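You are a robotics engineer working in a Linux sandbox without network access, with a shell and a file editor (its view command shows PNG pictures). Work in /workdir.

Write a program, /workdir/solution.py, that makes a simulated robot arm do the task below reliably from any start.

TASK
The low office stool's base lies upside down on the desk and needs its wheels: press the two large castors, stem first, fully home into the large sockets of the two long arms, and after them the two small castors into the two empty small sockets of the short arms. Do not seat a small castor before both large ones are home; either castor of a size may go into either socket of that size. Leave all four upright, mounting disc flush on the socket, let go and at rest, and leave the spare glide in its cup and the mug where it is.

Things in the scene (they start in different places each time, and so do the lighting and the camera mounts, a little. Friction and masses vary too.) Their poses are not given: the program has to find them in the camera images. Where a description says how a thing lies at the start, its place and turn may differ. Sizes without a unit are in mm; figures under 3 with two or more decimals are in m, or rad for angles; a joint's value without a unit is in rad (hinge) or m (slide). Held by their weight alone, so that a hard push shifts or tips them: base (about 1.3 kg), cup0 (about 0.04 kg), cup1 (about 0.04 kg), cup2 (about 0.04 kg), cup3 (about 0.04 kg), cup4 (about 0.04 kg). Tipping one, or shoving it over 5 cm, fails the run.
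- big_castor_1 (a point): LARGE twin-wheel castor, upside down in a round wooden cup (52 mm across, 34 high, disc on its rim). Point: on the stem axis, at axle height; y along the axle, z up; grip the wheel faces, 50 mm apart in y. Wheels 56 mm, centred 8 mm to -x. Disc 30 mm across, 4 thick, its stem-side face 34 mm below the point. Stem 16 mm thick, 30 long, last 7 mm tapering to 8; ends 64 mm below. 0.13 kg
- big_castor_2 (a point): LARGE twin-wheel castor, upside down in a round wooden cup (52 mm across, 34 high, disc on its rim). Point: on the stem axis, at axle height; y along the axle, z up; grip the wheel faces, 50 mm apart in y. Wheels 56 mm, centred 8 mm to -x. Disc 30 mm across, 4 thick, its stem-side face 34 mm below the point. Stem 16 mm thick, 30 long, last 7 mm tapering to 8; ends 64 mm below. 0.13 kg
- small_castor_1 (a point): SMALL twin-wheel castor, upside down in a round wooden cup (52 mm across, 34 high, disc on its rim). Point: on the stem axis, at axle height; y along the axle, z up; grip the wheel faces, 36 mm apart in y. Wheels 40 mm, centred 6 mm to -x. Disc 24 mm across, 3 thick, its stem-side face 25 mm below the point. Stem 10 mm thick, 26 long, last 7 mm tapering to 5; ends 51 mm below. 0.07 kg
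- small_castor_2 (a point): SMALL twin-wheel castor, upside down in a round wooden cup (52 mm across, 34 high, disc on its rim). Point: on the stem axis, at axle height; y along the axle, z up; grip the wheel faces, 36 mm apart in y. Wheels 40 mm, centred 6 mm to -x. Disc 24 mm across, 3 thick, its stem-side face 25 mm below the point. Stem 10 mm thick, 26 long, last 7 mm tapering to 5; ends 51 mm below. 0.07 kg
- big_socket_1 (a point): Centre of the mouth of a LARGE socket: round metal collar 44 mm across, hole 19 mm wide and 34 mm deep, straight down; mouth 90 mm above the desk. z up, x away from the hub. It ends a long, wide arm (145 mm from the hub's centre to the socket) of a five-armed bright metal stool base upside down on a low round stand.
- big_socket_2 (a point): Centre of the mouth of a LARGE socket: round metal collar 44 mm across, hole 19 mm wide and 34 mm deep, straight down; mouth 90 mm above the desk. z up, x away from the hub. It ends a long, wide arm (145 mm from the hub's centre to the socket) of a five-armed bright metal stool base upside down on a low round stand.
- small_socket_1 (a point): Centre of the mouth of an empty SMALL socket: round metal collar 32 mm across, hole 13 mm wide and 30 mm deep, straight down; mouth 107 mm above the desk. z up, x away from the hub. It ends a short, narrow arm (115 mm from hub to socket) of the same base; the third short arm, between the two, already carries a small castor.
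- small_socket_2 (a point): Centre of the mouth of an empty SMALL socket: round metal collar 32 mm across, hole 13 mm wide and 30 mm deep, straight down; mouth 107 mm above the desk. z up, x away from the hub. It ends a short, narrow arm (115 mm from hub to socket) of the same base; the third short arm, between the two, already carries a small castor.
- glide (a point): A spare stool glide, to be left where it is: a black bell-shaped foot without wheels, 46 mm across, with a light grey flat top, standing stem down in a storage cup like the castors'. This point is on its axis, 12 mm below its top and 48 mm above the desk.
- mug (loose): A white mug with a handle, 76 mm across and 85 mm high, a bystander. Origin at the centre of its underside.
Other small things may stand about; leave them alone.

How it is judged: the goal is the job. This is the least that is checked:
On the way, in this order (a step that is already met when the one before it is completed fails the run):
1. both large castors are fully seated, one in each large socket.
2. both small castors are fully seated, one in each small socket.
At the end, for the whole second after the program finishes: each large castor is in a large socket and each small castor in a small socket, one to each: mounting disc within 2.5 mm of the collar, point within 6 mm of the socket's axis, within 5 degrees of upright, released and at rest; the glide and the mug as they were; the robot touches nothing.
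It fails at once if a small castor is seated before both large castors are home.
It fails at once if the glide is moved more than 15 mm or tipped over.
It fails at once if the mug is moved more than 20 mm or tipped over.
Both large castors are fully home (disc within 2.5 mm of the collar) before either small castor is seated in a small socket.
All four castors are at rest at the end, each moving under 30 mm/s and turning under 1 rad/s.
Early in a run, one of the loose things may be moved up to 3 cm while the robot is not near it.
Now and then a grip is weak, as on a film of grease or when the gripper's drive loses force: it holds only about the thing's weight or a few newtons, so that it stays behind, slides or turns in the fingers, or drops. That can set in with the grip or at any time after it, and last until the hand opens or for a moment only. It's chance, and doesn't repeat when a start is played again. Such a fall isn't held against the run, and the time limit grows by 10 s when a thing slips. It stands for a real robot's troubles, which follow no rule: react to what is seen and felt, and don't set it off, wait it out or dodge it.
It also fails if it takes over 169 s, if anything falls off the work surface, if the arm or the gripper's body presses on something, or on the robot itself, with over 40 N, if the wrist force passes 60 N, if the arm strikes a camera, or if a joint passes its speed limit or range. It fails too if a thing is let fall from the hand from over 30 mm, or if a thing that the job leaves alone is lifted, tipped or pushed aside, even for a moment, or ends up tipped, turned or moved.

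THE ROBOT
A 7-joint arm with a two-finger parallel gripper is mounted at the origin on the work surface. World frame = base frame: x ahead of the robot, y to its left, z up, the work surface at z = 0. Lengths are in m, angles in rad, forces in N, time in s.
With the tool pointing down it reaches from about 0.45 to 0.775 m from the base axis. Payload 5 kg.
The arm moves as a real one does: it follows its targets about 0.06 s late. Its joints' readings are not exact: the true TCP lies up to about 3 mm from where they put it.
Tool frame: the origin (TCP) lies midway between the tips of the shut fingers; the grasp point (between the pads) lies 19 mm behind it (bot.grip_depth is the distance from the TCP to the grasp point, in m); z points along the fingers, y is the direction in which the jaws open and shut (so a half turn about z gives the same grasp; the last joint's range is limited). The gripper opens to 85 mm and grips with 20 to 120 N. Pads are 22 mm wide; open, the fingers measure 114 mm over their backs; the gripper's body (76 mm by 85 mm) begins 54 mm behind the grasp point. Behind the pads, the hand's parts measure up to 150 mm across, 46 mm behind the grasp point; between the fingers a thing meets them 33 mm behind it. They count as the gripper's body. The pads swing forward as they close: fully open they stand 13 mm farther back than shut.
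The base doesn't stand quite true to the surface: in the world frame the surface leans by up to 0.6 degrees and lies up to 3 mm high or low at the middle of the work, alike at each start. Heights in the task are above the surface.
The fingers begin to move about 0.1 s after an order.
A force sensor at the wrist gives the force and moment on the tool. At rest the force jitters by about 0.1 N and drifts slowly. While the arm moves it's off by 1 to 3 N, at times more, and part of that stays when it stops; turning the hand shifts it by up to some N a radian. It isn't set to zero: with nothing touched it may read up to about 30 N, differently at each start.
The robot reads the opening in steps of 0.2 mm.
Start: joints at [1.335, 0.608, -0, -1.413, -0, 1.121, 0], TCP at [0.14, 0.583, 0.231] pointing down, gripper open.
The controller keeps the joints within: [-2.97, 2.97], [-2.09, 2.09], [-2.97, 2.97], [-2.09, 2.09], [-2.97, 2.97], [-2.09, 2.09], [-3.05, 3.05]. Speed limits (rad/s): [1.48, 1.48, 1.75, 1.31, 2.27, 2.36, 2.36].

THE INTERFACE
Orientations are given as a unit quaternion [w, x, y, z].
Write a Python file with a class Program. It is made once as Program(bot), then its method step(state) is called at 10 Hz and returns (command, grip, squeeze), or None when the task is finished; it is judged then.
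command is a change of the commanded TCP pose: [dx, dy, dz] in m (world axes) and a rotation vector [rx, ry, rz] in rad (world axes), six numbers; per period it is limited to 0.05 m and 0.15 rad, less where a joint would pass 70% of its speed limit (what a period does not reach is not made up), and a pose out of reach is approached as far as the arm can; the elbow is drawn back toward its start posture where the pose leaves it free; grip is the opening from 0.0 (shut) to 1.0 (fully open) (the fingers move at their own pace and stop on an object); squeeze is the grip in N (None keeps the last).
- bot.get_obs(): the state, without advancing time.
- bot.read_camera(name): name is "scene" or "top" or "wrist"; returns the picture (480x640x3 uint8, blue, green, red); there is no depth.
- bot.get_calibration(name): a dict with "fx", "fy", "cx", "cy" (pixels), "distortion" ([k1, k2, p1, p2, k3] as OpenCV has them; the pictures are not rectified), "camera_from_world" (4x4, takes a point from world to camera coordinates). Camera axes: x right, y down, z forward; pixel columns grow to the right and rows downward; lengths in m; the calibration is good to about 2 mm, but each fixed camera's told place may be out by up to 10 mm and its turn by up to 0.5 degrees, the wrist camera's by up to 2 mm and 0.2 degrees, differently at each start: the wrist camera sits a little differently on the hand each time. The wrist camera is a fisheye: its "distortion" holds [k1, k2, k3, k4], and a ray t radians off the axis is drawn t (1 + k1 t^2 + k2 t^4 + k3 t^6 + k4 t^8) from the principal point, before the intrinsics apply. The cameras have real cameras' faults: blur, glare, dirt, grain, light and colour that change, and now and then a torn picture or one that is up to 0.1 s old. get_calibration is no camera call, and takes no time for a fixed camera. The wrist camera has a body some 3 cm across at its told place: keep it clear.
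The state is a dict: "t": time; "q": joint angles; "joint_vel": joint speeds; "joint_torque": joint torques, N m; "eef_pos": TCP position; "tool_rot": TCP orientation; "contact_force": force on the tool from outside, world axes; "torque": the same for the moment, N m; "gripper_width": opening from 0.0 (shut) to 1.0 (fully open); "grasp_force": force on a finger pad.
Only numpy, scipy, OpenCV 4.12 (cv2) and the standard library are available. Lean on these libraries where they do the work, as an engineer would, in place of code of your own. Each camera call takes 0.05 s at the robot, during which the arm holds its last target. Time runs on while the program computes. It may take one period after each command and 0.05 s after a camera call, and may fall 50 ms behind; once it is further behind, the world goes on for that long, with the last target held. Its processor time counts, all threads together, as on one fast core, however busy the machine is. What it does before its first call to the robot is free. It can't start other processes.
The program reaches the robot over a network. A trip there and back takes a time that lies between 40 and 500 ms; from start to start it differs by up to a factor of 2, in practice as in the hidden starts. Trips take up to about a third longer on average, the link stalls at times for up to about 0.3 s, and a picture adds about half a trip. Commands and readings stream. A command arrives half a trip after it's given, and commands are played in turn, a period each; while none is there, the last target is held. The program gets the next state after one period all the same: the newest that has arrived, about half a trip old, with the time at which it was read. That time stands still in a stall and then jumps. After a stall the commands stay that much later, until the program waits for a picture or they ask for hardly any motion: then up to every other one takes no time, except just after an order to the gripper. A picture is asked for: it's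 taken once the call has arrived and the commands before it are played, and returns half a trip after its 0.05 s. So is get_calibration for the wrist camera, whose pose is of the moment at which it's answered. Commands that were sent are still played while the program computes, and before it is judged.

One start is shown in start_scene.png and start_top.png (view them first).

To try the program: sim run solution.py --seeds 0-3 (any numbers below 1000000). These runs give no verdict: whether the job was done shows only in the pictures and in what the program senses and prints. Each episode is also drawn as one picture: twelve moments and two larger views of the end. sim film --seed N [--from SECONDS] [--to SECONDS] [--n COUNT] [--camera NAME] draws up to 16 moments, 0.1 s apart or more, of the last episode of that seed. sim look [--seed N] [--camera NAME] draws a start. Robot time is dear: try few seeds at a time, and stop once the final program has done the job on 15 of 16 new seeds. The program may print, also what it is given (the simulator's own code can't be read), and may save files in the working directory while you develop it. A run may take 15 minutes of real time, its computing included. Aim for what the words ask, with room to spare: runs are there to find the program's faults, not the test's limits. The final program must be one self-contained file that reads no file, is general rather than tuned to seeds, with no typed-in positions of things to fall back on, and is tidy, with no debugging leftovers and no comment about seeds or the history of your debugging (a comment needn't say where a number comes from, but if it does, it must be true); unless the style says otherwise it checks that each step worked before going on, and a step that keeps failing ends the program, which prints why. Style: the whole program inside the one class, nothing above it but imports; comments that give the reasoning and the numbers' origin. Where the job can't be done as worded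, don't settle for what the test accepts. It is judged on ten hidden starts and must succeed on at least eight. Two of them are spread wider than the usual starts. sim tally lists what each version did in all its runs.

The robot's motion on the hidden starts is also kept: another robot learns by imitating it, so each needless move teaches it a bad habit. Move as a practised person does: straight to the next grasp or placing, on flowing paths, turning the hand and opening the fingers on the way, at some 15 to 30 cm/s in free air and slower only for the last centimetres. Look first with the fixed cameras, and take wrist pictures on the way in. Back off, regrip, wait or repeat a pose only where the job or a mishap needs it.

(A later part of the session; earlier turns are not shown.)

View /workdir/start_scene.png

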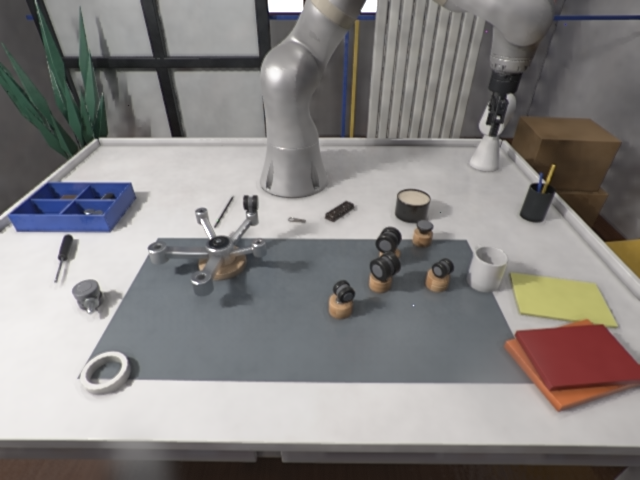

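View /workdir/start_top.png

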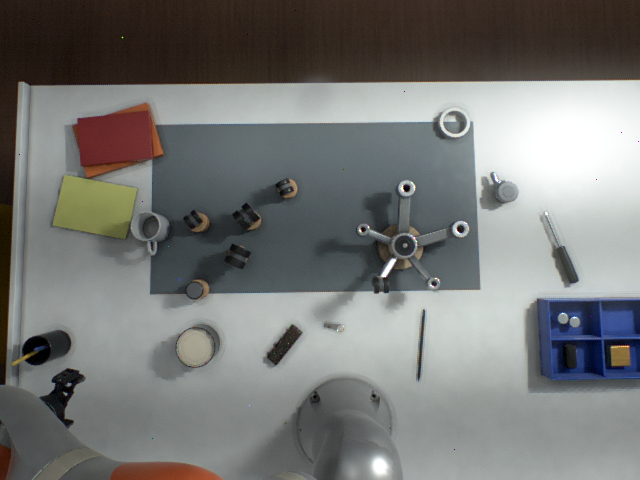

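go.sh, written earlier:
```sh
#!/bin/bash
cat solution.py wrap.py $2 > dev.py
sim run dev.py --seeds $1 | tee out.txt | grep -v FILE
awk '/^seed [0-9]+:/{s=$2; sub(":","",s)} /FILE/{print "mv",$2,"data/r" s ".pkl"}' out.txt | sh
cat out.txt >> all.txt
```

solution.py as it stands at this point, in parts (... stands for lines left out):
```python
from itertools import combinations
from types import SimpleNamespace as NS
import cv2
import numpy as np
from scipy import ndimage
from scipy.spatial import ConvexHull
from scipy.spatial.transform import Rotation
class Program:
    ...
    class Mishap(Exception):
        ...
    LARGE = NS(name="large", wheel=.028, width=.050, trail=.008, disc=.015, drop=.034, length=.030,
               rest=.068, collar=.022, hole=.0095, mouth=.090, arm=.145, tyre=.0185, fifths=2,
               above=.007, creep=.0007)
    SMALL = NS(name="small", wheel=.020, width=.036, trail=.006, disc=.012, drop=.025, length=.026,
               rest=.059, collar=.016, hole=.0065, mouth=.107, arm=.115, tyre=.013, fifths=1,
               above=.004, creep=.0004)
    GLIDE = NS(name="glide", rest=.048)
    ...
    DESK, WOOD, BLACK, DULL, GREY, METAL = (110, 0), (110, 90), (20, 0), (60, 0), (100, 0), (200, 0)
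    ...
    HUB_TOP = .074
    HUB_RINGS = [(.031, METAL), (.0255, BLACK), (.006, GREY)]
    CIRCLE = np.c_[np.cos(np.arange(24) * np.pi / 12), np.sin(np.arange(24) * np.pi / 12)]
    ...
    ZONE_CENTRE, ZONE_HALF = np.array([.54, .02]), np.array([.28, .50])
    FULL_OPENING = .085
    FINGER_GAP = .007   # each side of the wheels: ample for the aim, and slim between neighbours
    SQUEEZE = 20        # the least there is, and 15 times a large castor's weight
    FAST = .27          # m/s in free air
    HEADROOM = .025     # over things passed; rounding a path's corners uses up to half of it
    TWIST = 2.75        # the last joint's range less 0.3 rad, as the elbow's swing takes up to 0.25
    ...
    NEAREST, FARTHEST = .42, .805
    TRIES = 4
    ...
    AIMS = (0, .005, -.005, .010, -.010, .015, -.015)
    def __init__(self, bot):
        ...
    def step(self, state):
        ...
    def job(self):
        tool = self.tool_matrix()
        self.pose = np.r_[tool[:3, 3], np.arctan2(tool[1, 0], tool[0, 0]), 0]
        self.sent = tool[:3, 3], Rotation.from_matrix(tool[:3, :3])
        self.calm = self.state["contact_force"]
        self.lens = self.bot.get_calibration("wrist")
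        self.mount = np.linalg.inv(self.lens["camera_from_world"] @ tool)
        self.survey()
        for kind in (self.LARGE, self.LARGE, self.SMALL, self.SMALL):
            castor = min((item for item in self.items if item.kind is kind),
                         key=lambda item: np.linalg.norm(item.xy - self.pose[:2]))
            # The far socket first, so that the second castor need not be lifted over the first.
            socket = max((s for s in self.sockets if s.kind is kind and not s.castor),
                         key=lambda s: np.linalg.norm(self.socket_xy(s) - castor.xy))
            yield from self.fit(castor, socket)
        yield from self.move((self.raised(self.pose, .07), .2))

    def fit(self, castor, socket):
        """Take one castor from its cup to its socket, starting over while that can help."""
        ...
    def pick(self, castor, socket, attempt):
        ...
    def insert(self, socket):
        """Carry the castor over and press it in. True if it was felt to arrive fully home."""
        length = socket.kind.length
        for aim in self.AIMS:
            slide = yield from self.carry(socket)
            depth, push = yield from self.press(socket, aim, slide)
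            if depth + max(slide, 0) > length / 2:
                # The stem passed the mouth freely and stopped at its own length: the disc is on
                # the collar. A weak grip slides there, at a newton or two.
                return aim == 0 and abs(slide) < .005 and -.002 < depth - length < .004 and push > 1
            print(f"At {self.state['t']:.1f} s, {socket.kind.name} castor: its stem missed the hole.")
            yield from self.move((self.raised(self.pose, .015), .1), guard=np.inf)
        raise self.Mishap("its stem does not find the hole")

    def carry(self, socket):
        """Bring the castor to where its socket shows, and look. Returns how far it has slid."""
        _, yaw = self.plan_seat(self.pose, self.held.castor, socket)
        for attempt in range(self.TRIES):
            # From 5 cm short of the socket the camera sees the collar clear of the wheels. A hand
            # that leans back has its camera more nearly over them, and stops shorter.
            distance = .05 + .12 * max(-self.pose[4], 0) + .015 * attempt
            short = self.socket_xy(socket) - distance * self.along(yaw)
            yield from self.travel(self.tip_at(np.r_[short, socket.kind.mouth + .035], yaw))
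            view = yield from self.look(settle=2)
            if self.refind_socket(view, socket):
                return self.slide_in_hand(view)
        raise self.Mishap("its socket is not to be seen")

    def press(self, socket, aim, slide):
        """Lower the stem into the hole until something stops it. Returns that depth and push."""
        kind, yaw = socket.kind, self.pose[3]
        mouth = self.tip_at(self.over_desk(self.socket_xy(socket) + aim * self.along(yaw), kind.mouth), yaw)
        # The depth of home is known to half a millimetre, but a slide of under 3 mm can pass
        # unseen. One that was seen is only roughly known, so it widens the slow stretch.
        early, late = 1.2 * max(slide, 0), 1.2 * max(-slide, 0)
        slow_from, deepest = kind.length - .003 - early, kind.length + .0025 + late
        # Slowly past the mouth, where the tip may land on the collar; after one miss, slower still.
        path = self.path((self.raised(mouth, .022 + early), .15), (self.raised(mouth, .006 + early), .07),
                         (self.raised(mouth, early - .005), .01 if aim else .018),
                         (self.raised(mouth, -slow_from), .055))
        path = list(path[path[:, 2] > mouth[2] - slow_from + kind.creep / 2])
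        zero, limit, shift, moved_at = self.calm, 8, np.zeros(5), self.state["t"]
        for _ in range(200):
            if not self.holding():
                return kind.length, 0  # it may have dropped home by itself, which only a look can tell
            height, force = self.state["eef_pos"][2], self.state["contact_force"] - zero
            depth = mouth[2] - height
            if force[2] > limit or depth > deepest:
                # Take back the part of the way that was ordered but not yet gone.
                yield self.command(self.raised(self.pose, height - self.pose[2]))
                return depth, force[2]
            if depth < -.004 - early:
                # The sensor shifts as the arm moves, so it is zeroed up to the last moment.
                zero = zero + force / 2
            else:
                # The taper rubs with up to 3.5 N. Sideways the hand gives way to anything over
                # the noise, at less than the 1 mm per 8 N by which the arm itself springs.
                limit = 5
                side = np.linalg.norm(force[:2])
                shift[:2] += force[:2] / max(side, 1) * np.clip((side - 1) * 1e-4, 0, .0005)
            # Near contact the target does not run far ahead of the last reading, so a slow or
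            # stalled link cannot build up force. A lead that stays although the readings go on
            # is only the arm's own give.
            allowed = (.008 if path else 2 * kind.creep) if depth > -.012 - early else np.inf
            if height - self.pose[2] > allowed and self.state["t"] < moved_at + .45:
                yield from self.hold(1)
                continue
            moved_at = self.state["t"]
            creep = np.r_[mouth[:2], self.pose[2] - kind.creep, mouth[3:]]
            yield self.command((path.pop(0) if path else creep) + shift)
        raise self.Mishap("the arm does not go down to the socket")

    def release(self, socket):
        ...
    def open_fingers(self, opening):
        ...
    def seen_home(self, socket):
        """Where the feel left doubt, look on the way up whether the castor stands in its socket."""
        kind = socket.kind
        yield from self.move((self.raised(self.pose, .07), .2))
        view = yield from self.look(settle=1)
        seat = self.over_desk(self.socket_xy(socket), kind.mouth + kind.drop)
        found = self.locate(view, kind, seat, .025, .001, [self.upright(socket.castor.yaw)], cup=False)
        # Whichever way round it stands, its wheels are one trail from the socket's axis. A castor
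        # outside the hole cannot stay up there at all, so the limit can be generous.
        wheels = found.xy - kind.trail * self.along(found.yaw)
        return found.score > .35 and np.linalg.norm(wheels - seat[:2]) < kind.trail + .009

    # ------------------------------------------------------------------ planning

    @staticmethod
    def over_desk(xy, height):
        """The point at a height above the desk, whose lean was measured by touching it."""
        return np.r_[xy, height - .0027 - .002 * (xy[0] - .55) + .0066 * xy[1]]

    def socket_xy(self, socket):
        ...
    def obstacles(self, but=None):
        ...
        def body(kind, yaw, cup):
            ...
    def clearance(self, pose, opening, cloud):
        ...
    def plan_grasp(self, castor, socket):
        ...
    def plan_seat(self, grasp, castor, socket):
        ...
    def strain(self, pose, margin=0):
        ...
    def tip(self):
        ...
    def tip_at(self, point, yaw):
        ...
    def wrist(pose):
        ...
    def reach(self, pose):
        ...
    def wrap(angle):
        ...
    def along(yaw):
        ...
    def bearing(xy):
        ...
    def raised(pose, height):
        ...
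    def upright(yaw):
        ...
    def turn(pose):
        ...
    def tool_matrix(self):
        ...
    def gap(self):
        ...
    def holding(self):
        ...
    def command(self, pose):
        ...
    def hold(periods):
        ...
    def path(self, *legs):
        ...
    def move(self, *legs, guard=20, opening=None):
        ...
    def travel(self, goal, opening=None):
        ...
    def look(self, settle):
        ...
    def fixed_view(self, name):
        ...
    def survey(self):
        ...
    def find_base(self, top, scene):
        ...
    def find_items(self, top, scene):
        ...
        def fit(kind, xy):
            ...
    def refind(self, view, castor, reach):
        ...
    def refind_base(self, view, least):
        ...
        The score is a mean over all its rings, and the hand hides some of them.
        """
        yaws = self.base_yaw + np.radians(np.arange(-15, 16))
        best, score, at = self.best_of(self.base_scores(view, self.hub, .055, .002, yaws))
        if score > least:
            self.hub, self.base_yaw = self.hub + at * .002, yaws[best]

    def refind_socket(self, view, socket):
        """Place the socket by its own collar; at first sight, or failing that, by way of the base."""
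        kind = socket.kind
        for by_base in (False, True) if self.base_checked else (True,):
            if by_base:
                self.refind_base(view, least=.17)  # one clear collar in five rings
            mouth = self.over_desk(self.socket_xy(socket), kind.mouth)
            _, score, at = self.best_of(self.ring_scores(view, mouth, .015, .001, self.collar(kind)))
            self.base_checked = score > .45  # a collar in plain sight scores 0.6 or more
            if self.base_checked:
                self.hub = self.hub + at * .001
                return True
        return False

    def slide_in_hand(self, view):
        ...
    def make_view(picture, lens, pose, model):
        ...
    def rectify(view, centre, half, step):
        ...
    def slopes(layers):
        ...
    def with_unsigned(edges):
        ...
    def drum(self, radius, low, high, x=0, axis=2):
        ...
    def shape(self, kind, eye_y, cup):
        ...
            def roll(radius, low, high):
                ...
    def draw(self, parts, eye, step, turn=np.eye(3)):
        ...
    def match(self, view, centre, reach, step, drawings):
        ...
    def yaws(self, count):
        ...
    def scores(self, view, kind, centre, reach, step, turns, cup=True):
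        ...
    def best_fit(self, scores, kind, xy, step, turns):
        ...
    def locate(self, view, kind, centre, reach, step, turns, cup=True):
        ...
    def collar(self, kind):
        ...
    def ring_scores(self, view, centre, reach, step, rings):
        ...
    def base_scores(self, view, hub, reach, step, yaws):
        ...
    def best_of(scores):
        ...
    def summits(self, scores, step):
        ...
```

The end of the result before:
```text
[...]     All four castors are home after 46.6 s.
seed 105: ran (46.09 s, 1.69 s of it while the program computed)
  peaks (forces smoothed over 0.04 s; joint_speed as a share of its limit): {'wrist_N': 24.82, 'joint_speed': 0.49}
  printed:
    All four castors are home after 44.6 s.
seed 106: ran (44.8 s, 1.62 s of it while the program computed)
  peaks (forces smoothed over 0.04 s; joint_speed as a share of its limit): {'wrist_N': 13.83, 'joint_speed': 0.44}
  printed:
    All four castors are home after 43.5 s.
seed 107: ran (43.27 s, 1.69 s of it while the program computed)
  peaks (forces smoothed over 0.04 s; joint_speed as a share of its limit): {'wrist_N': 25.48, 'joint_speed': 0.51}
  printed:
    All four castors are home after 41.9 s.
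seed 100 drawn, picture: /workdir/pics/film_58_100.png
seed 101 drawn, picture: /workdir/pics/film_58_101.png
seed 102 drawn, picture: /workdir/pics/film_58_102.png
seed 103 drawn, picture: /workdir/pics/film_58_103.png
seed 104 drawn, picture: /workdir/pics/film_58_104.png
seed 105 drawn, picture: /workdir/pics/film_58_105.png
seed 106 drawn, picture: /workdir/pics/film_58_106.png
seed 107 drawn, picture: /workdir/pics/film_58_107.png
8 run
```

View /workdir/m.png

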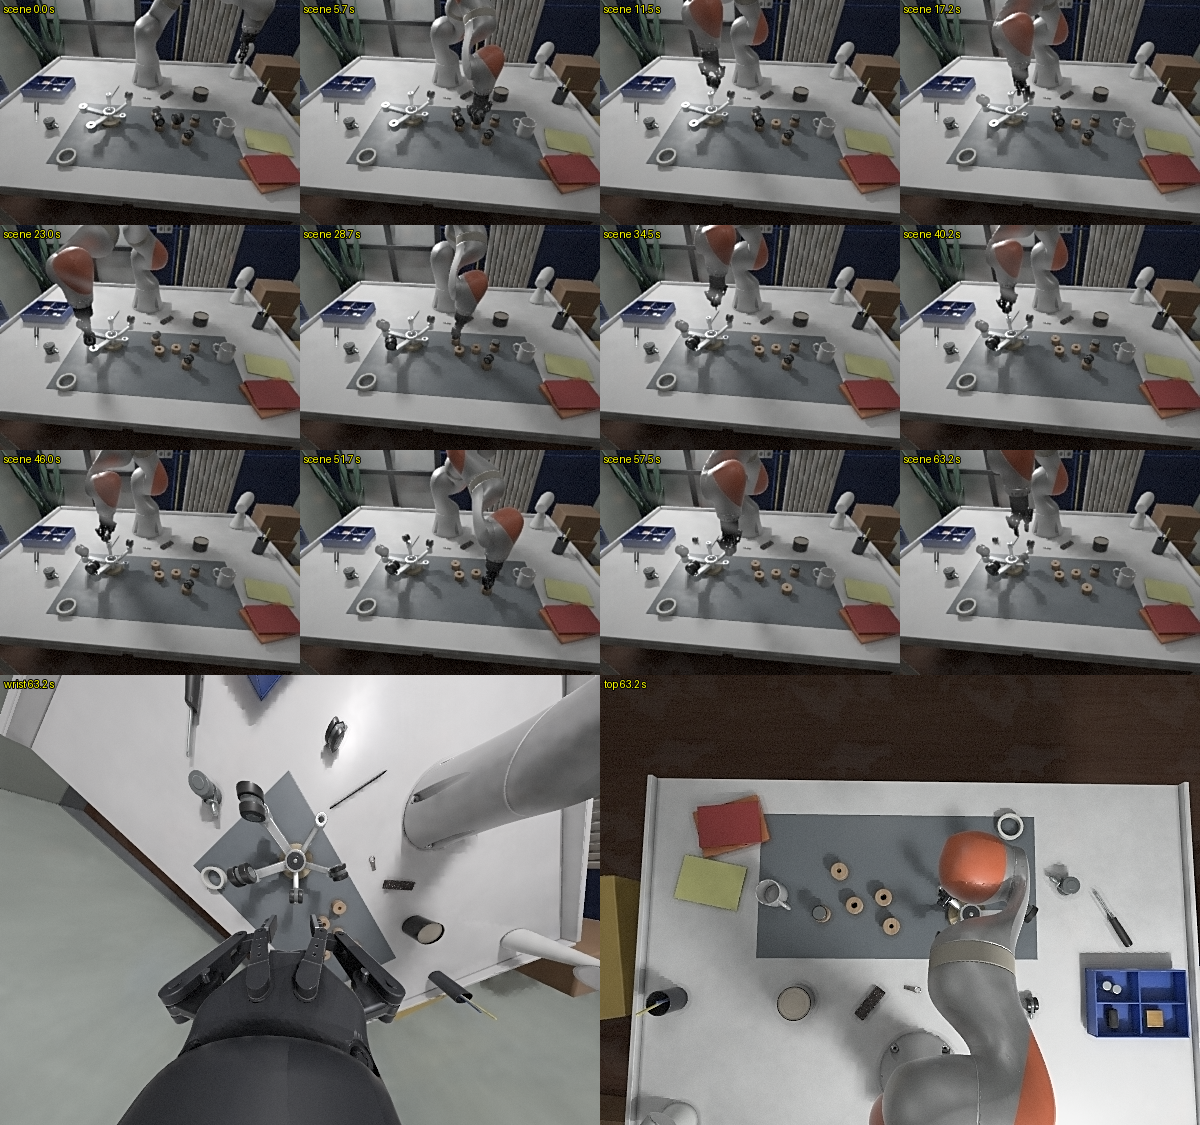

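```bash
cd /workdir; python3 - <<'E'
s=open('solution.py').read()
def rep(a,b):
    global s
    assert s.count(a)==1,(s.count(a),a)
    s=s.replace(a,b)
a=s.index("        length = socket.kind.length\n        for aim"); b=s.index("    def carry(")
s=s[:a]+'''        length, aims = socket.kind.length, list(self.AIMS)
        while aims:
            aim = aims.pop(0)
            slide = yield from self.carry(socket)
            depth, push = yield from self.press(socket, aim, slide)
            if depth + max(slide, 0) > length / 2:
                if aim == 0:
                    # The stem passed the mouth freely and stopped at its own length: the disc is on
                    # the collar. A weak grip slides there, at two or three newtons.
                    return abs(slide) < .005 and -.002 < depth - length < .004 and push > 1
                # A grip that slid is too weak to feel anything sideways.
                if push < 4 or (yield from self.feels_wall(np.sign(aim))):
                    return False
                aims = [other for other in aims if other * aim < 0]
            print(f"At {self.state['t']:.1f} s, {socket.kind.name} castor: its stem missed the hole.")
            yield from self.move((self.raised(self.pose, max(depth + slide, 0) + .025), .1), guard=np.inf)
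        raise self.Mishap("its stem does not find the hole")

    def feels_wall(self, side):
        """Whether the stem is in the hole, after it was aimed off the middle to one side.

        A stem that passed outside the collar also lets the disc land at the right depth, but it is
        free to move on outward. In the hole it meets the wall within 3 mm.
        """
        seated, outward = self.pose, np.r_[side * self.along(self.pose[3]), 0, 0, 0]
        yield from self.move((self.raised(seated, .003), .02), guard=np.inf)
        yield from self.hold(2)
        zero = self.state["contact_force"]
        for _ in range(14):
            yield self.command(self.pose + .0005 * outward)
            if (zero - self.state["contact_force"]) @ outward[:3] > 1.5:
                yield from self.move((self.raised(seated, .0005), .015), guard=np.inf)
                return True
        return False

'''+s[b:]
a=s.index("        # Whichever way round it stands"); b=s.index("    # ------------------------------------------------------------------ planning")
s=s[:a]+'''        # The wheels look the same from the front and the back, so the stem may be on either side
        # of them. 6 mm allows for its play in the hole and for the two measurements.
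        stems = found.xy - np.outer([0, 2], kind.trail * self.along(found.yaw))
        return found.score > .35 and np.linalg.norm(stems - seat[:2], axis=1).min() < .006

    def check_sockets(self):
        """A last look from the hand and from above: no socket that they see may be empty."""
        for view in (yield from self.look(settle=0)), self.fixed_view("top"):
            for socket in self.sockets:
                mouth = self.over_desk(self.socket_xy(socket), socket.kind.mouth)
                if self.ring_scores(view, mouth, .02, .002, self.collar(socket.kind)).max() > .55:
                    raise self.Mishap(f"a {socket.kind.name} socket is empty again")

'''+s[b:]
rep('''        yield from self.move((self.raised(self.pose, .07), .2))

    def fit(''','''        yield from self.move((self.raised(self.pose, .07), .2))
        yield from self.check_sockets()

    def fit(''')
open('solution.py','w').write(s)
s=open('inj.py').read()
s=s[:s.index("    def refind_socket")]+'''    def tip(s): return super().tip()+[s.mode if isinstance(s.mode,float) else 0,0,0]
    def feels_wall(s,side):
        r=yield from super().feels_wall(side); print('   wall',r); return r
    def check_sockets(s):
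        rs=s.ring_scores; L=[]
        s.ring_scores=lambda *a:(L.append(rs(*a)),L[-1])[1]
        try: yield from super().check_sockets()
        finally: print('final rings',np.array([l.max() for l in L]))
'''
open('inj.py','w').write(s)
E
(echo "MODES=[.016,-.016,.012,-.012]"; cat inj.py) > i1.py; (echo "MODES=['none',-.008,-.008,'flip']"; cat inj.py) > i2.py
./go.sh 12-12 i1.py | grep -v "missed the hole" | cut -c1-200; ./go.sh 13-13 i2.py | grep -v "missed the hole"| cut -c1-200
python3 -c "
import cv2,glob,os,numpy as np
f=[max(glob.glob(f'pics/film_*_{s}.png'),key=os.path.getmtime) for s in (12,13)]
cv2.imwrite('m.png',np.vstack([cv2.imread(x)[675:] for x in f]))"
```

View /workdir/m.png

```text
seed 12: ran (37.88 s, 1.55 s of it while the program computed)
  peaks (forces smoothed over 0.04 s; joint_speed as a share of its limit): {'wrist_N': 10.3, 'joint_speed': 0.42}
  printed:
    items [('l', 0.62), ('l', 0.59), ('s', 0.65), ('s', 0.56), ('g', 0.6)]
    >>> inject 0.016
    4.3 castor 0.65 d=[-2.49 -5.95] | ring [0.56 0.79] d=[-11.62   0.94] gf=25 | hand 0.55 [-0.26 -0.06] slide 0.0 | 10.3 depth -28.3 F 11.2 pitch -0.0
    | ring [0.81] d=[0.17 0.17] gf=25 | hand 0.57 [-0.27 -0.08] slide 0.0 | 13.8 depth -29.0 F 10.5 pitch -0.0
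    | ring [0.81] d=[0.18 0.17] gf=25 | hand 0.56 [-0.28 -0.1 ] slide 0.0 | 17.3 depth -29.1 F 11.1 pitch -0.0
    | ring [0.82] d=[0.13 0.01] gf=25 | hand 0.56 [-0.33 -0.31] slide 0.0 | 22.4 depth 0.4 F 9.8 pitch -0.0
       wall False
    | ring [0.82] d=[0.14 0.05] gf=25 | hand 0.56 [-0.29  0.12] slide 0.0 | 28.3 depth -28.8 F 8.5 pitch -0.0
    | ring [0.82] d=[0. 0.] gf=25 | hand 0.56 [-0.28 -0.11] slide 0.0 | 33.3 depth 0.3 F 5.5 pitch -0.0
       wall False
    Stopped at 36.5 s: a large castor is still in the hand, but its stem does not find the hole.
seed 12 drawn, picture: /workdir/pics/film_59_12.png
1 run
seed 13: ran (81.58 s, 1.68 s of it while the program computed)
  peaks (forces smoothed over 0.04 s; joint_speed as a share of its limit): {'wrist_N': 30.98, 'joint_speed': 0.51}
  printed:
    items [('l', 0.69), ('l', 0.62), ('s', 0.71), ('s', 0.66), ('g', 0.65)]
    >>> inject none
    4.2 castor 0.72 d=[-8.69 -6.85] | ring [0.68 0.9 ] d=[-15.49 -33.2 ] gf=26 | hand 0.57 [ 1.58 -1.97] slide 2.4 | 11.6 depth -3.2 F 6.2 pitch 0.0
       seen_home True 0.79 [-0.8 -1. ]
    >>> inject -0.008
    15.4 castor 0.73 d=[-2.2  0.4] | ring [0.85] d=[ 1.16 -0.6 ] gf=23 | hand 0.50 [-0.48 -0.89] slide 0.0 | 20.8 depth -29.0 F 6.6 pitch -0.0
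    | ring [0.85] d=[0.06 0.01] gf=23 | hand 0.50 [-0.51 -0.75] slide 0.0 | 24.6 depth -29.0 F 7.2 pitch -0.0
    | ring [0.85] d=[ 0.02 -0.01] gf=23 | hand 0.49 [-0.59 -1.02] slide 0.0 | 29.8 depth 0.4 F 6.2 pitch -0.0
       wall True
       seen_home True 0.66 [ 2.48 -1.9 ]
    >>> inject -0.008
    36.1 castor 0.79 d=[-2.06 -0.31] | ring [0.81] d=[-2.68  5.42] gf=22 | hand 0.57 [-0.24 -1.37] slide 0.0 | 42.3 depth -24.6 F 23.8 pitch -0.0
    | ring [0.8] d=[-0.11  0.38] gf=22 | hand 0.59 [ 0.39 -1.45] slide 0.0 | 45.7 depth -25.7 F 6.3 pitch -0.0
    | ring [0.82] d=[ 0.01 -0.06] gf=22 | hand 0.59 [-0.02 -1.49] slide 0.0 | 51.1 depth 0.2 F 14.8 pitch -0.0
       wall True
       seen_home True 0.78 [-0.95 -2.15]
    >>> inject flip
    58.0 castor 0.73 d=[ 0.99 -1.86] | ring [0.78] d=[ 4.69 -5.55] gf=24 | hand 0.55 [ 0.52 -1.6 ] slide 0.0 | 63.3 depth -24.6 F 26.7 pitch 0.0
    | ring [0.78] d=[-0.45  0.08] gf=24 | hand 0.55 [-0.36 -1.46] slide 0.0 | 66.9 depth -24.9 F 13.2 pitch 0.0
    | ring [0.78] d=[0.23 0.05] gf=24 | hand 0.54 [ 0.37 -1.7 ] slide 0.0 | 70.4 depth -25.0 F 13.1 pitch 0.0
    | ring [0.78] d=[ 0.22 -0.11] gf=24 | hand 0.55 [ 0.34 -1.78] slide 0.0 | 75.8 depth 0.3 F 8.5 pitch 0.0
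       wall True
       seen_home True 0.78 [10.22 -4.97]
    final rings [0.29 0.16 0.4  0.14 0.32 0.1  0.44 0.46 0.31 0.19]
    All four castors are home after 79.9 s.
seed 13 drawn, picture: /workdir/pics/film_60_13.png
1 run
```

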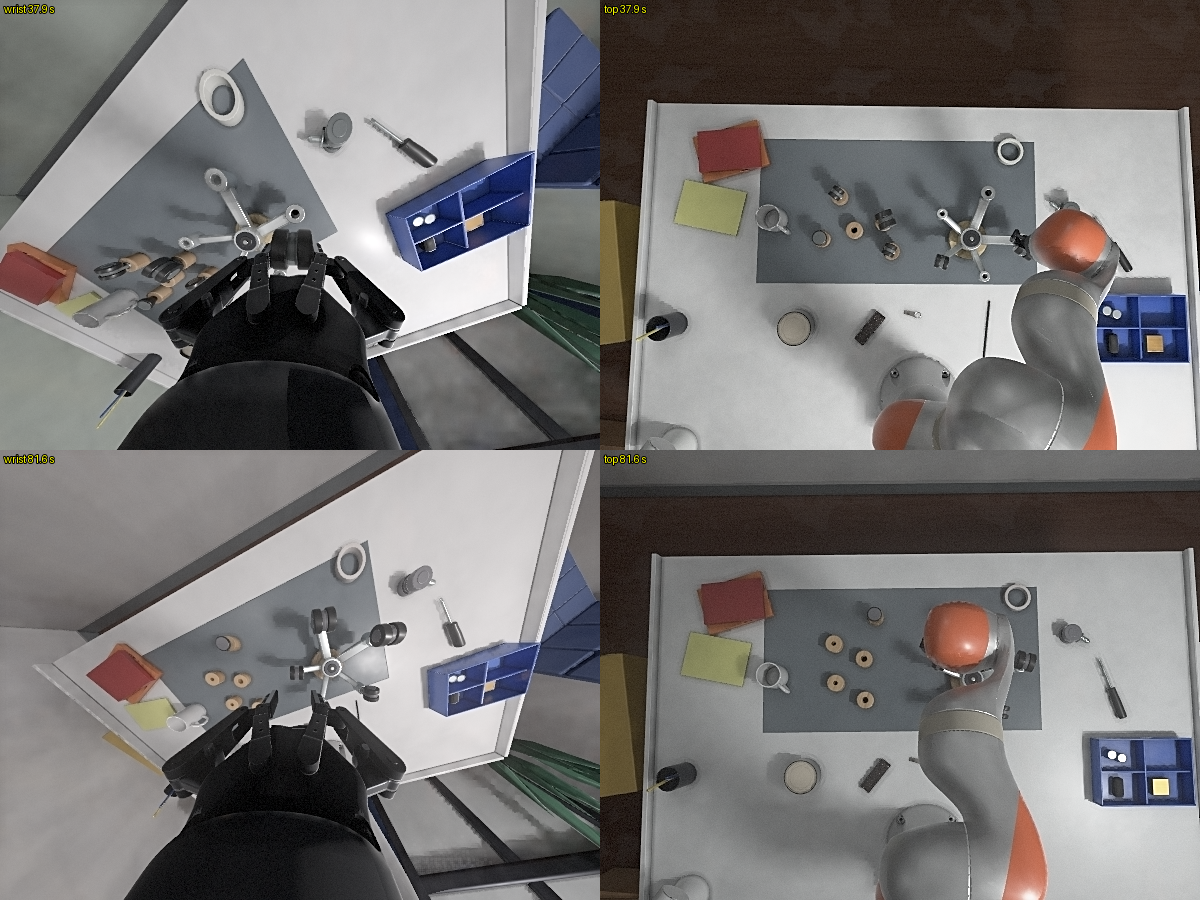

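```bash
cd /workdir; python3 - <<'E'
s=open('solution.py').read()
def rep(a,b):
    global s
    assert s.count(a)==1,(s.count(a),a)
    s=s.replace(a,b)
rep('''        zero = self.state["contact_force"]
        for _ in range(14):''','''        # The base swivels at little over 1 N, too near the force's noise. The moment shows it
        # well: a newton on the stem gives 0.25 N m, against a jitter of 0.01.
        zero, axis = self.state["torque"], np.cross([0, 0, 1], outward[:3])
        for _ in range(14):''')
rep('''(zero - self.state["contact_force"]) @ outward[:3] > 1.5''','''(self.state["torque"] - zero) @ axis > .1''')
open('solution.py','w').write(s)
E
(echo "MODES=[.016,-.016,.012,-.012]"; cat inj.py) > i1.py
./go.sh 12-12 i1.py | grep -v "missed the hole" | cut -c1-200
python3 -c "
import cv2,glob,os,numpy as np
f=[max(glob.glob(f'pics/film_*_{s}.png'),key=os.path.getmtime) for s in (12,)]
cv2.imwrite('m.png',np.vstack([cv2.imread(x)[675:] for x in f]))"
```

View /workdir/m.png

```text
seed 12: ran (104.62 s, 1.87 s of it while the program computed)
  peaks (forces smoothed over 0.04 s; joint_speed as a share of its limit): {'wrist_N': 43.12, 'joint_speed': 0.54}
  printed:
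    items [('l', 0.62), ('l', 0.59), ('s', 0.65), ('s', 0.56), ('g', 0.6)]
    >>> inject 0.016
    4.3 castor 0.65 d=[-2.51 -5.98] | ring [0.56 0.8 ] d=[-11.58   0.91] gf=24 | hand 0.56 [-0.14  0.15] slide 0.0 | 10.3 depth -28.4 F 11.1 pitch 0.0
    | ring [0.81] d=[0.12 0.2 ] gf=24 | hand 0.56 [-0.64 -0.01] slide 0.0 | 13.9 depth -29.5 F 6.7 pitch 0.0
    | ring [0.81] d=[0.19 0.18] gf=24 | hand 0.55 [-0.29 -0.21] slide 0.0 | 17.4 depth -29.1 F 10.9 pitch 0.0
    | ring [0.83] d=[ 0.13 -0.01] gf=24 | hand 0.56 [-1.32  0.02] slide 0.0 | 22.5 depth 0.5 F 9.7 pitch 0.0
       wall True
       seen_home True 0.72 [-4.21  2.26]
    >>> inject -0.016
    28.2 castor 0.62 d=[-1.23  0.31] | ring [0.82] d=[-1.63 -3.62] gf=25 | hand 0.52 [-0.57  1.38] slide 0.0 | 33.9 depth -18.8 F 9.0 pitch 0.0
    | ring [0.83] d=[-0.02  0.89] gf=25 | hand 0.40 [-4.74  4.6 ] slide -7.3 | 38.0 depth -18.8 F 8.8 pitch 0.0
    | ring [0.83] d=[0.06 1.24] gf=25 | hand 0.40 [-2.91  4.42] slide -4.5 | 42.0 depth -19.0 F 9.7 pitch 0.0
    | ring [0.83] d=[0.01 1.18] gf=25 | hand 0.41 [-4.72  4.37] slide -7.3 | 48.5 depth 9.5 F 6.9 pitch 0.0
       wall False
    | ring [0.83] d=[0.68 4.93] gf=25 | hand 0.43 [-5.54  4.67] slide -8.5 | 57.2 depth 8.8 F 6.9 pitch 0.0
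       wall True
       seen_home True 0.58 [ 1.56 -4.46]
    >>> inject 0.012
    62.4 castor 0.72 d=[-0.17  0.22] | ring [0.78] d=[-1.24 -4.95] gf=22 | hand 0.62 [-0.72 -0.21] slide 0.0 | 67.9 depth -21.7 F 43.9 pitch 0.2
    | ring [0.77] d=[ 0.19 -0.45] gf=23 | hand 0.61 [-1.1  -0.27] slide 0.0 | 74.2 depth 2.7 F 0.8 pitch 0.2
       seen_home True 0.74 [1.68 5.31]
    >>> inject -0.012
    78.1 castor 0.76 d=[-1.75 -1.59] | ring [0.8] d=[2.07 0.29] gf=22 | hand 0.62 [-0.17 -0.42] slide 0.0 | 83.3 depth -25.4 F 15.7 pitch -0.0
    | ring [0.8] d=[0.33 0.05] gf=22 | hand 0.61 [-0.24 -0.47] slide 0.0 | 87.5 depth -6.0 F 17.2 pitch -0.0
       wall False
    | ring [0.81] d=[4.8 2.4] gf=22 | hand 0.62 [-0.27 -0.44] slide 0.0 | 93.2 depth -25.6 F 8.9 pitch -0.0
    | ring [0.8] d=[0.24 0.  ] gf=22 | hand 0.62 [-0.23 -0.22] slide 0.0 | 98.5 depth 0.2 F 13.0 pitch -0.0
       wall True
       seen_home True 0.78 [ 0.12 -0.19]
    final rings [0.36 0.19 0.32 0.23 0.25 0.21 0.53 0.33 0.15 0.1 ]
    All four castors are home after 103.0 s.
seed 12 drawn, picture: /workdir/pics/film_61_12.png
1 run
```

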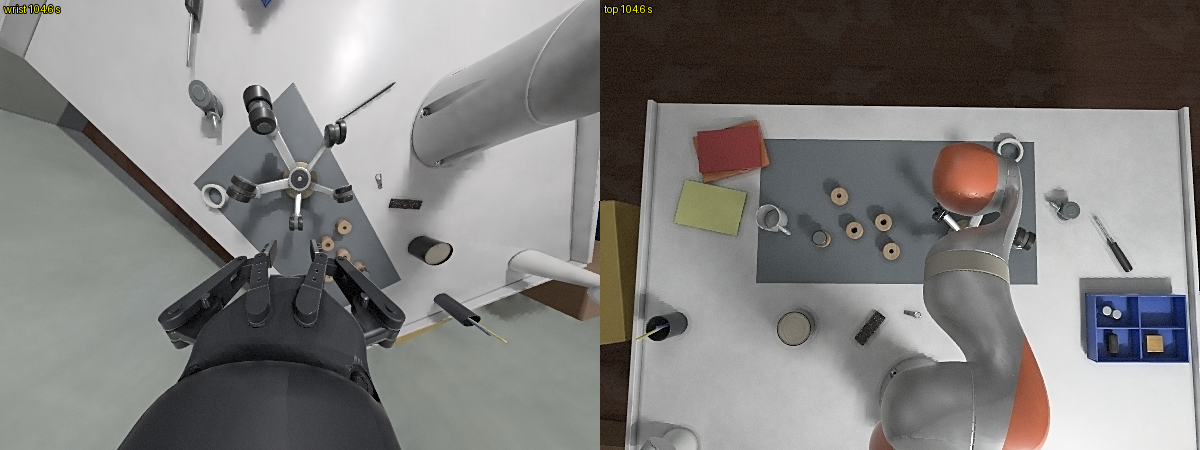

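```bash
cd /workdir; python3 - <<'E'
s=open('solution.py').read()
def rep(a,b):
    global s
    assert s.count(a)==1,(s.count(a),a)
    s=s.replace(a,b)
rep("if depth + max(slide, 0) > length / 2:","if depth + slide > length / 2:")
rep("self.collar(socket.kind)).max() > .55","self.collar(socket.kind)).max() > .62")
rep('''        zero, limit, shift, moved_at = self.calm, 8, np.zeros(5), self.state["t"]
''','''        zero, limit, free_to, shift, moved_at = self.calm, 8, 0, np.zeros(5), self.state["t"]
''')
rep('''            if force[2] > limit or depth > deepest:
''','''            # A weak grip never reaches the limit: with the tip on the collar the castor just slides
            # up in the fingers. That shows as a push that began at the mouth and outlasts the taper.
            free_to = depth if force[2] < 1.3 else free_to
            sliding = free_to < .002 + late and depth > .009 + late
            if force[2] > limit or depth > deepest or sliding:
''')
rep('''                return depth, force[2]
''','''                return free_to if sliding else depth, force[2]
''')
rep('''            yield from self.move((self.raised(self.pose, max(depth + slide, 0) + .025), .1), guard=np.inf)
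''','''            # Straight up, by enough to free a stem that went all the way down beside the collar.
            yield from self.move((self.raised(self.pose, length + .02), .1), guard=np.inf)
''')
open('solution.py','w').write(s)
E
awk 'length>120{print FILENAME": "FNR}' solution.py; wc -l solution.py; sed -n 1,290p solution.py
```

```text
828 solution.py
from itertools import combinations
from types import SimpleNamespace as NS

import cv2
import numpy as np
from scipy import ndimage
from scipy.spatial import ConvexHull
from scipy.spatial.transform import Rotation


class Program:
    """Fits the four castors to the stool's base, the large ones first.

    The fixed cameras tell what stands where, to a centimetre or two. One wrist picture on the way
    in to each castor, and one on the way in to its socket, bring that to about a millimetre; as
    the same camera takes both, most of its own error cancels. The wrist's force sensor guides the
    stem down the hole and tells that the disc has met the collar at the right depth.

    Things are found by drawing a simple model of them and matching its edges to the picture.
    The job is a generator that yields one command per period. A pose of the hand is
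    [x, y, z, yaw, pitch]: yaw is the heading of its camera side, pitch its lean about the
    jaws' axis (0 is straight down).
    """

    class Mishap(Exception):
        """A step went wrong; the message says how."""

    # From the task: the wheels' radius, the width over their faces and their trail behind the stem;
    # the disc's radius and its drop below the castor's point; the stem's length; the point's
    # height when it rests in a cup; the radii of collar and hole, the mouth's height, the arm's
    # length. From wrist pictures: the width of one tyre, and by how many fifths of a turn the
    # sockets lie either side of the castor that is already fitted.
    # above: the pads' centre over the axle, which keeps the wheels 8 mm or more off the palm.
    # creep: the last of the press, per period. It runs on for up to two periods after touching.
    # Under a long arm the base then yields; under a short one it is as stiff as 35 N/mm.
    LARGE = NS(name="large", wheel=.028, width=.050, trail=.008, disc=.015, drop=.034, length=.030,
               rest=.068, collar=.022, hole=.0095, mouth=.090, arm=.145, tyre=.0185, fifths=2,
               above=.007, creep=.0007)
    SMALL = NS(name="small", wheel=.020, width=.036, trail=.006, disc=.012, drop=.025, length=.026,
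               rest=.059, collar=.016, hole=.0065, mouth=.107, arm=.115, tyre=.013, fifths=1,
               above=.004, creep=.0004)
    GLIDE = NS(name="glide", rest=.048)

    # The models' colours, as (brightness, warmth). Wood counts as bright as the desk, because it
    # may look lighter or darker than the mat; only its warmth marks it.
    DESK, WOOD, BLACK, DULL, GREY, METAL = (110, 0), (110, 90), (20, 0), (60, 0), (100, 0), (200, 0)
    # The hub's top as measured in wrist pictures: its height, and its rim, dark cap and bolt.
    HUB_TOP = .074
    HUB_RINGS = [(.031, METAL), (.0255, BLACK), (.006, GREY)]
    CIRCLE = np.c_[np.cos(np.arange(24) * np.pi / 12), np.sin(np.arange(24) * np.pi / 12)]
    # The part of the desk that is searched: all that the arm reaches ahead of itself.
    ZONE_CENTRE, ZONE_HALF = np.array([.54, .02]), np.array([.28, .50])

    FULL_OPENING = .085
    FINGER_GAP = .007   # each side of the wheels: ample for the aim, and slim between neighbours
    SQUEEZE = 20        # the least there is, and 15 times a large castor's weight
    FAST = .27          # m/s in free air
    HEADROOM = .025     # over things passed; rounding a path's corners uses up to half of it
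    TWIST = 2.75        # the last joint's range less 0.3 rad, as the elbow's swing takes up to 0.25
    # The elbow's range keeps the wrist 0.412 to 0.82 m from the shoulder; these leave a margin.
    NEAREST, FARTHEST = .42, .805
    TRIES = 4
    # Where to aim the stem, along the hand's x, try after try. The pads fix it sideways, but it
    # can turn between them. The tapered tips find the hole from 4 mm off, so 5 mm leaves no gap.
    AIMS = (0, .005, -.005, .010, -.010, .015, -.015)

    def __init__(self, bot):
        cv2.setNumThreads(1)
        self.bot = bot
        self.script = self.job()
        self.opening = self.FULL_OPENING
        self.held = None
        self.shapes = {}

    def step(self, state):
        self.state = state
        try:
            command = next(self.script)
            return command, self.opening / self.FULL_OPENING, self.SQUEEZE
        except StopIteration:
            print(f"All four castors are home after {state['t']:.1f} s.")
        except self.Mishap as why:
            print(f"Stopped at {state['t']:.1f} s: {why}.")
        return None

    # ------------------------------------------------------------------ the job

    def job(self):
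        tool = self.tool_matrix()
        self.pose = np.r_[tool[:3, 3], np.arctan2(tool[1, 0], tool[0, 0]), 0]
        self.sent = tool[:3, 3], Rotation.from_matrix(tool[:3, :3])
        self.calm = self.state["contact_force"]
        self.lens = self.bot.get_calibration("wrist")
        self.mount = np.linalg.inv(self.lens["camera_from_world"] @ tool)
        self.survey()
        for kind in (self.LARGE, self.LARGE, self.SMALL, self.SMALL):
            castor = min((item for item in self.items if item.kind is kind),
                         key=lambda item: np.linalg.norm(item.xy - self.pose[:2]))
            # The far socket first, so that the second castor need not be lifted over the first.
            socket = max((s for s in self.sockets if s.kind is kind and not s.castor),
                         key=lambda s: np.linalg.norm(self.socket_xy(s) - castor.xy))
            yield from self.fit(castor, socket)
        yield from self.move((self.raised(self.pose, .07), .2))
        yield from self.check_sockets()

    def fit(self, castor, socket):
        """Take one castor from its cup to its socket, starting over while that can help."""
        name = castor.kind.name
        for attempt in range(self.TRIES):
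            try:
                yield from self.pick(castor, socket, attempt)
                felt_home = yield from self.insert(socket)
                yield from self.release(socket)
                if felt_home or (yield from self.seen_home(socket)):
                    self.items.remove(castor)
                    return
                raise self.Mishap("it does not stand in its socket")
            except self.Mishap as why:
                if self.held and self.holding():
                    raise self.Mishap(f"a {name} castor is still in the hand, but {why}") from None
                reason = str(why)
                print(f"At {self.state['t']:.1f} s, {name} castor: {reason}.")
            # A castor that stayed behind is in its cup. One that fell on the desk is beyond help
            # here: the cameras do not show which way its stem points.
            self.held, socket.castor = None, None
        raise self.Mishap(f"a {name} castor could not be fitted in {self.TRIES} tries; the last time, {reason}")

    def pick(self, castor, socket, attempt):
        kind = castor.kind
        opening = kind.width + 2 * self.FINGER_GAP
        # A further try looks from higher up, which sees wider and past a smear on the lens.
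        hover = self.raised(self.plan_grasp(castor, socket), .07 + .02 * attempt)
        yield from self.travel(hover, opening)
        view = yield from self.look(settle=1)
        self.refind(view, castor, reach=.05 + .015 * attempt)
        grasp = self.plan_grasp(castor, socket)
        # The fingertips are in line before they come level with the wheels' top.
        yield from self.move((self.raised(grasp, kind.wheel + .025), .15),
                             (self.raised(grasp, .015), .15), (grasp, .08), guard=10)
        self.opening = 0
        for _ in range(12):
            yield from self.hold(1)
            if self.state["grasp_force"] > 5 and self.gap() < kind.width + .003:
                break
        if abs(self.gap() - kind.width) > .003:
            yield from self.open_fingers(opening)
            raise self.Mishap("the fingers did not shut on its wheel faces")
        into_tool = self.turn(grasp).inv()
        self.held = NS(castor=castor, kind=kind, turn=into_tool * self.upright(castor.yaw),
                       point=into_tool.apply(self.over_desk(castor.xy, kind.rest) - grasp[:3]))

    def insert(self, socket):
        """Carry the castor over and press it in. True if it was felt to arrive fully home."""
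        length, aims = socket.kind.length, list(self.AIMS)
        while aims:
            aim = aims.pop(0)
            slide = yield from self.carry(socket)
            depth, push = yield from self.press(socket, aim, slide)
            if depth + slide > length / 2:
                if aim == 0:
                    # The stem passed the mouth freely and stopped at its own length: the disc is on
                    # the collar. A weak grip slides there, at two or three newtons.
                    return abs(slide) < .005 and -.002 < depth - length < .004 and push > 1
                # A grip that slid is too weak to feel anything sideways.
                if push < 4 or (yield from self.feels_wall(np.sign(aim))):
                    return False
                aims = [other for other in aims if other * aim < 0]
            print(f"At {self.state['t']:.1f} s, {socket.kind.name} castor: its stem missed the hole.")
            # Straight up, by enough to free a stem that went all the way down beside the collar.
            yield from self.move((self.raised(self.pose, length + .02), .1), guard=np.inf)
        raise self.Mishap("its stem does not find the hole")

    def feels_wall(self, side):
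        """Whether the stem is in the hole, after it was aimed off the middle to one side.

        A stem that passed outside the collar also lets the disc land at the right depth, but it is
        free to move on outward. In the hole it meets the wall within 3 mm.
        """
        seated, outward = self.pose, np.r_[side * self.along(self.pose[3]), 0, 0, 0]
        yield from self.move((self.raised(seated, .003), .02), guard=np.inf)
        yield from self.hold(2)
        # The base swivels at little over 1 N, too near the force's noise. The moment shows it
        # well: a newton on the stem gives 0.25 N m, against a jitter of 0.01.
        zero, axis = self.state["torque"], np.cross([0, 0, 1], outward[:3])
        for _ in range(14):
            yield self.command(self.pose + .0005 * outward)
            if (self.state["torque"] - zero) @ axis > .1:
                yield from self.move((self.raised(seated, .0005), .015), guard=np.inf)
                return True
        return False

    def carry(self, socket):
        """Bring the castor to where its socket shows, and look. Returns how far it has slid."""
        _, yaw = self.plan_seat(self.pose, self.held.castor, socket)
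        for attempt in range(self.TRIES):
            # From 5 cm short of the socket the camera sees the collar clear of the wheels. A hand
            # that leans back has its camera more nearly over them, and stops shorter.
            distance = .05 + .12 * max(-self.pose[4], 0) + .015 * attempt
            short = self.socket_xy(socket) - distance * self.along(yaw)
            yield from self.travel(self.tip_at(np.r_[short, socket.kind.mouth + .035], yaw))
            view = yield from self.look(settle=2)
            if self.refind_socket(view, socket):
                return self.slide_in_hand(view)
        raise self.Mishap("its socket is not to be seen")

    def press(self, socket, aim, slide):
        """Lower the stem into the hole until something stops it. Returns that depth and push."""
        kind, yaw = socket.kind, self.pose[3]
        mouth = self.tip_at(self.over_desk(self.socket_xy(socket) + aim * self.along(yaw), kind.mouth), yaw)
        # The depth of home is known to half a millimetre, but a slide of under 3 mm can pass
        # unseen. One that was seen is only roughly known, so it widens the slow stretch.
        early, late = 1.2 * max(slide, 0), 1.2 * max(-slide, 0)
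        slow_from, deepest = kind.length - .003 - early, kind.length + .0025 + late
        # Slowly past the mouth, where the tip may land on the collar; after one miss, slower still.
        path = self.path((self.raised(mouth, .022 + early), .15), (self.raised(mouth, .006 + early), .07),
                         (self.raised(mouth, early - .005), .01 if aim else .018),
                         (self.raised(mouth, -slow_from), .055))
        path = list(path[path[:, 2] > mouth[2] - slow_from + kind.creep / 2])
        zero, limit, free_to, shift, moved_at = self.calm, 8, 0, np.zeros(5), self.state["t"]
        for _ in range(200):
            if not self.holding():
                return kind.length, 0  # it may have dropped home by itself, which only a look can tell
            height, force = self.state["eef_pos"][2], self.state["contact_force"] - zero
            depth = mouth[2] - height
            # A weak grip never reaches the limit: with the tip on the collar the castor just slides
            # up in the fingers. That shows as a push that began at the mouth and outlasts the taper.
            free_to = depth if force[2] < 1.3 else free_to
            sliding = free_to < .002 + late and depth > .009 + late
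            if force[2] > limit or depth > deepest or sliding:
                # Take back the part of the way that was ordered but not yet gone.
                yield self.command(self.raised(self.pose, height - self.pose[2]))
                return free_to if sliding else depth, force[2]
            if depth < -.004 - early:
                # The sensor shifts as the arm moves, so it is zeroed up to the last moment.
                zero = zero + force / 2
            else:
                # The taper rubs with up to 3.5 N. Sideways the hand gives way to anything over
                # the noise, at less than the 1 mm per 8 N by which the arm itself springs.
                limit = 5
                side = np.linalg.norm(force[:2])
                shift[:2] += force[:2] / max(side, 1) * np.clip((side - 1) * 1e-4, 0, .0005)
            # Near contact the target does not run far ahead of the last reading, so a slow or
            # stalled link cannot build up force. A lead that stays although the readings go on
            # is only the arm's own give.
            allowed = (.008 if path else 2 * kind.creep) if depth > -.012 - early else np.inf
            if height - self.pose[2] > allowed and self.state["t"] < moved_at + .45:
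                yield from self.hold(1)
                continue
            moved_at = self.state["t"]
            creep = np.r_[mouth[:2], self.pose[2] - kind.creep, mouth[3:]]
            yield self.command((path.pop(0) if path else creep) + shift)
        raise self.Mishap("the arm does not go down to the socket")

    def release(self, socket):
        held, self.held = self.held, None
        socket.castor = NS(yaw=(self.turn(self.pose) * held.turn).as_euler("ZYX")[0])
        yield from self.open_fingers(held.kind.width + 2 * self.FINGER_GAP)

    def open_fingers(self, opening):
        self.opening = opening
        for _ in range(15):
            yield from self.hold(1)
            if self.gap() > opening - 1.6 * self.FINGER_GAP and self.state["grasp_force"] < 1:
                return
        raise self.Mishap("the fingers did not open")

    def seen_home(self, socket):
        """Where the feel left doubt, look on the way up whether the castor stands in its socket."""
        kind = socket.kind
        yield from self.move((self.raised(self.pose, .07), .2))
        view = yield from self.look(settle=1)
        seat = self.over_desk(self.socket_xy(socket), kind.mouth + kind.drop)
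        found = self.locate(view, kind, seat, .025, .001, [self.upright(socket.castor.yaw)], cup=False)
        # The wheels look the same from the front and the back, so the stem may be on either side
        # of them. 6 mm allows for its play in the hole and for the two measurements.
        stems = found.xy - np.outer([0, 2], kind.trail * self.along(found.yaw))
        return found.score > .35 and np.linalg.norm(stems - seat[:2], axis=1).min() < .006

    def check_sockets(self):
        """A last look from the hand and from above: no socket that they see may be empty."""
        for view in (yield from self.look(settle=0)), self.fixed_view("top"):
            for socket in self.sockets:
                mouth = self.over_desk(self.socket_xy(socket), socket.kind.mouth)
                if self.ring_scores(view, mouth, .02, .002, self.collar(socket.kind)).max() > .62:
                    raise self.Mishap(f"a {socket.kind.name} socket is empty again")

    # ------------------------------------------------------------------ planning

    @staticmethod
    def over_desk(xy, height):
```

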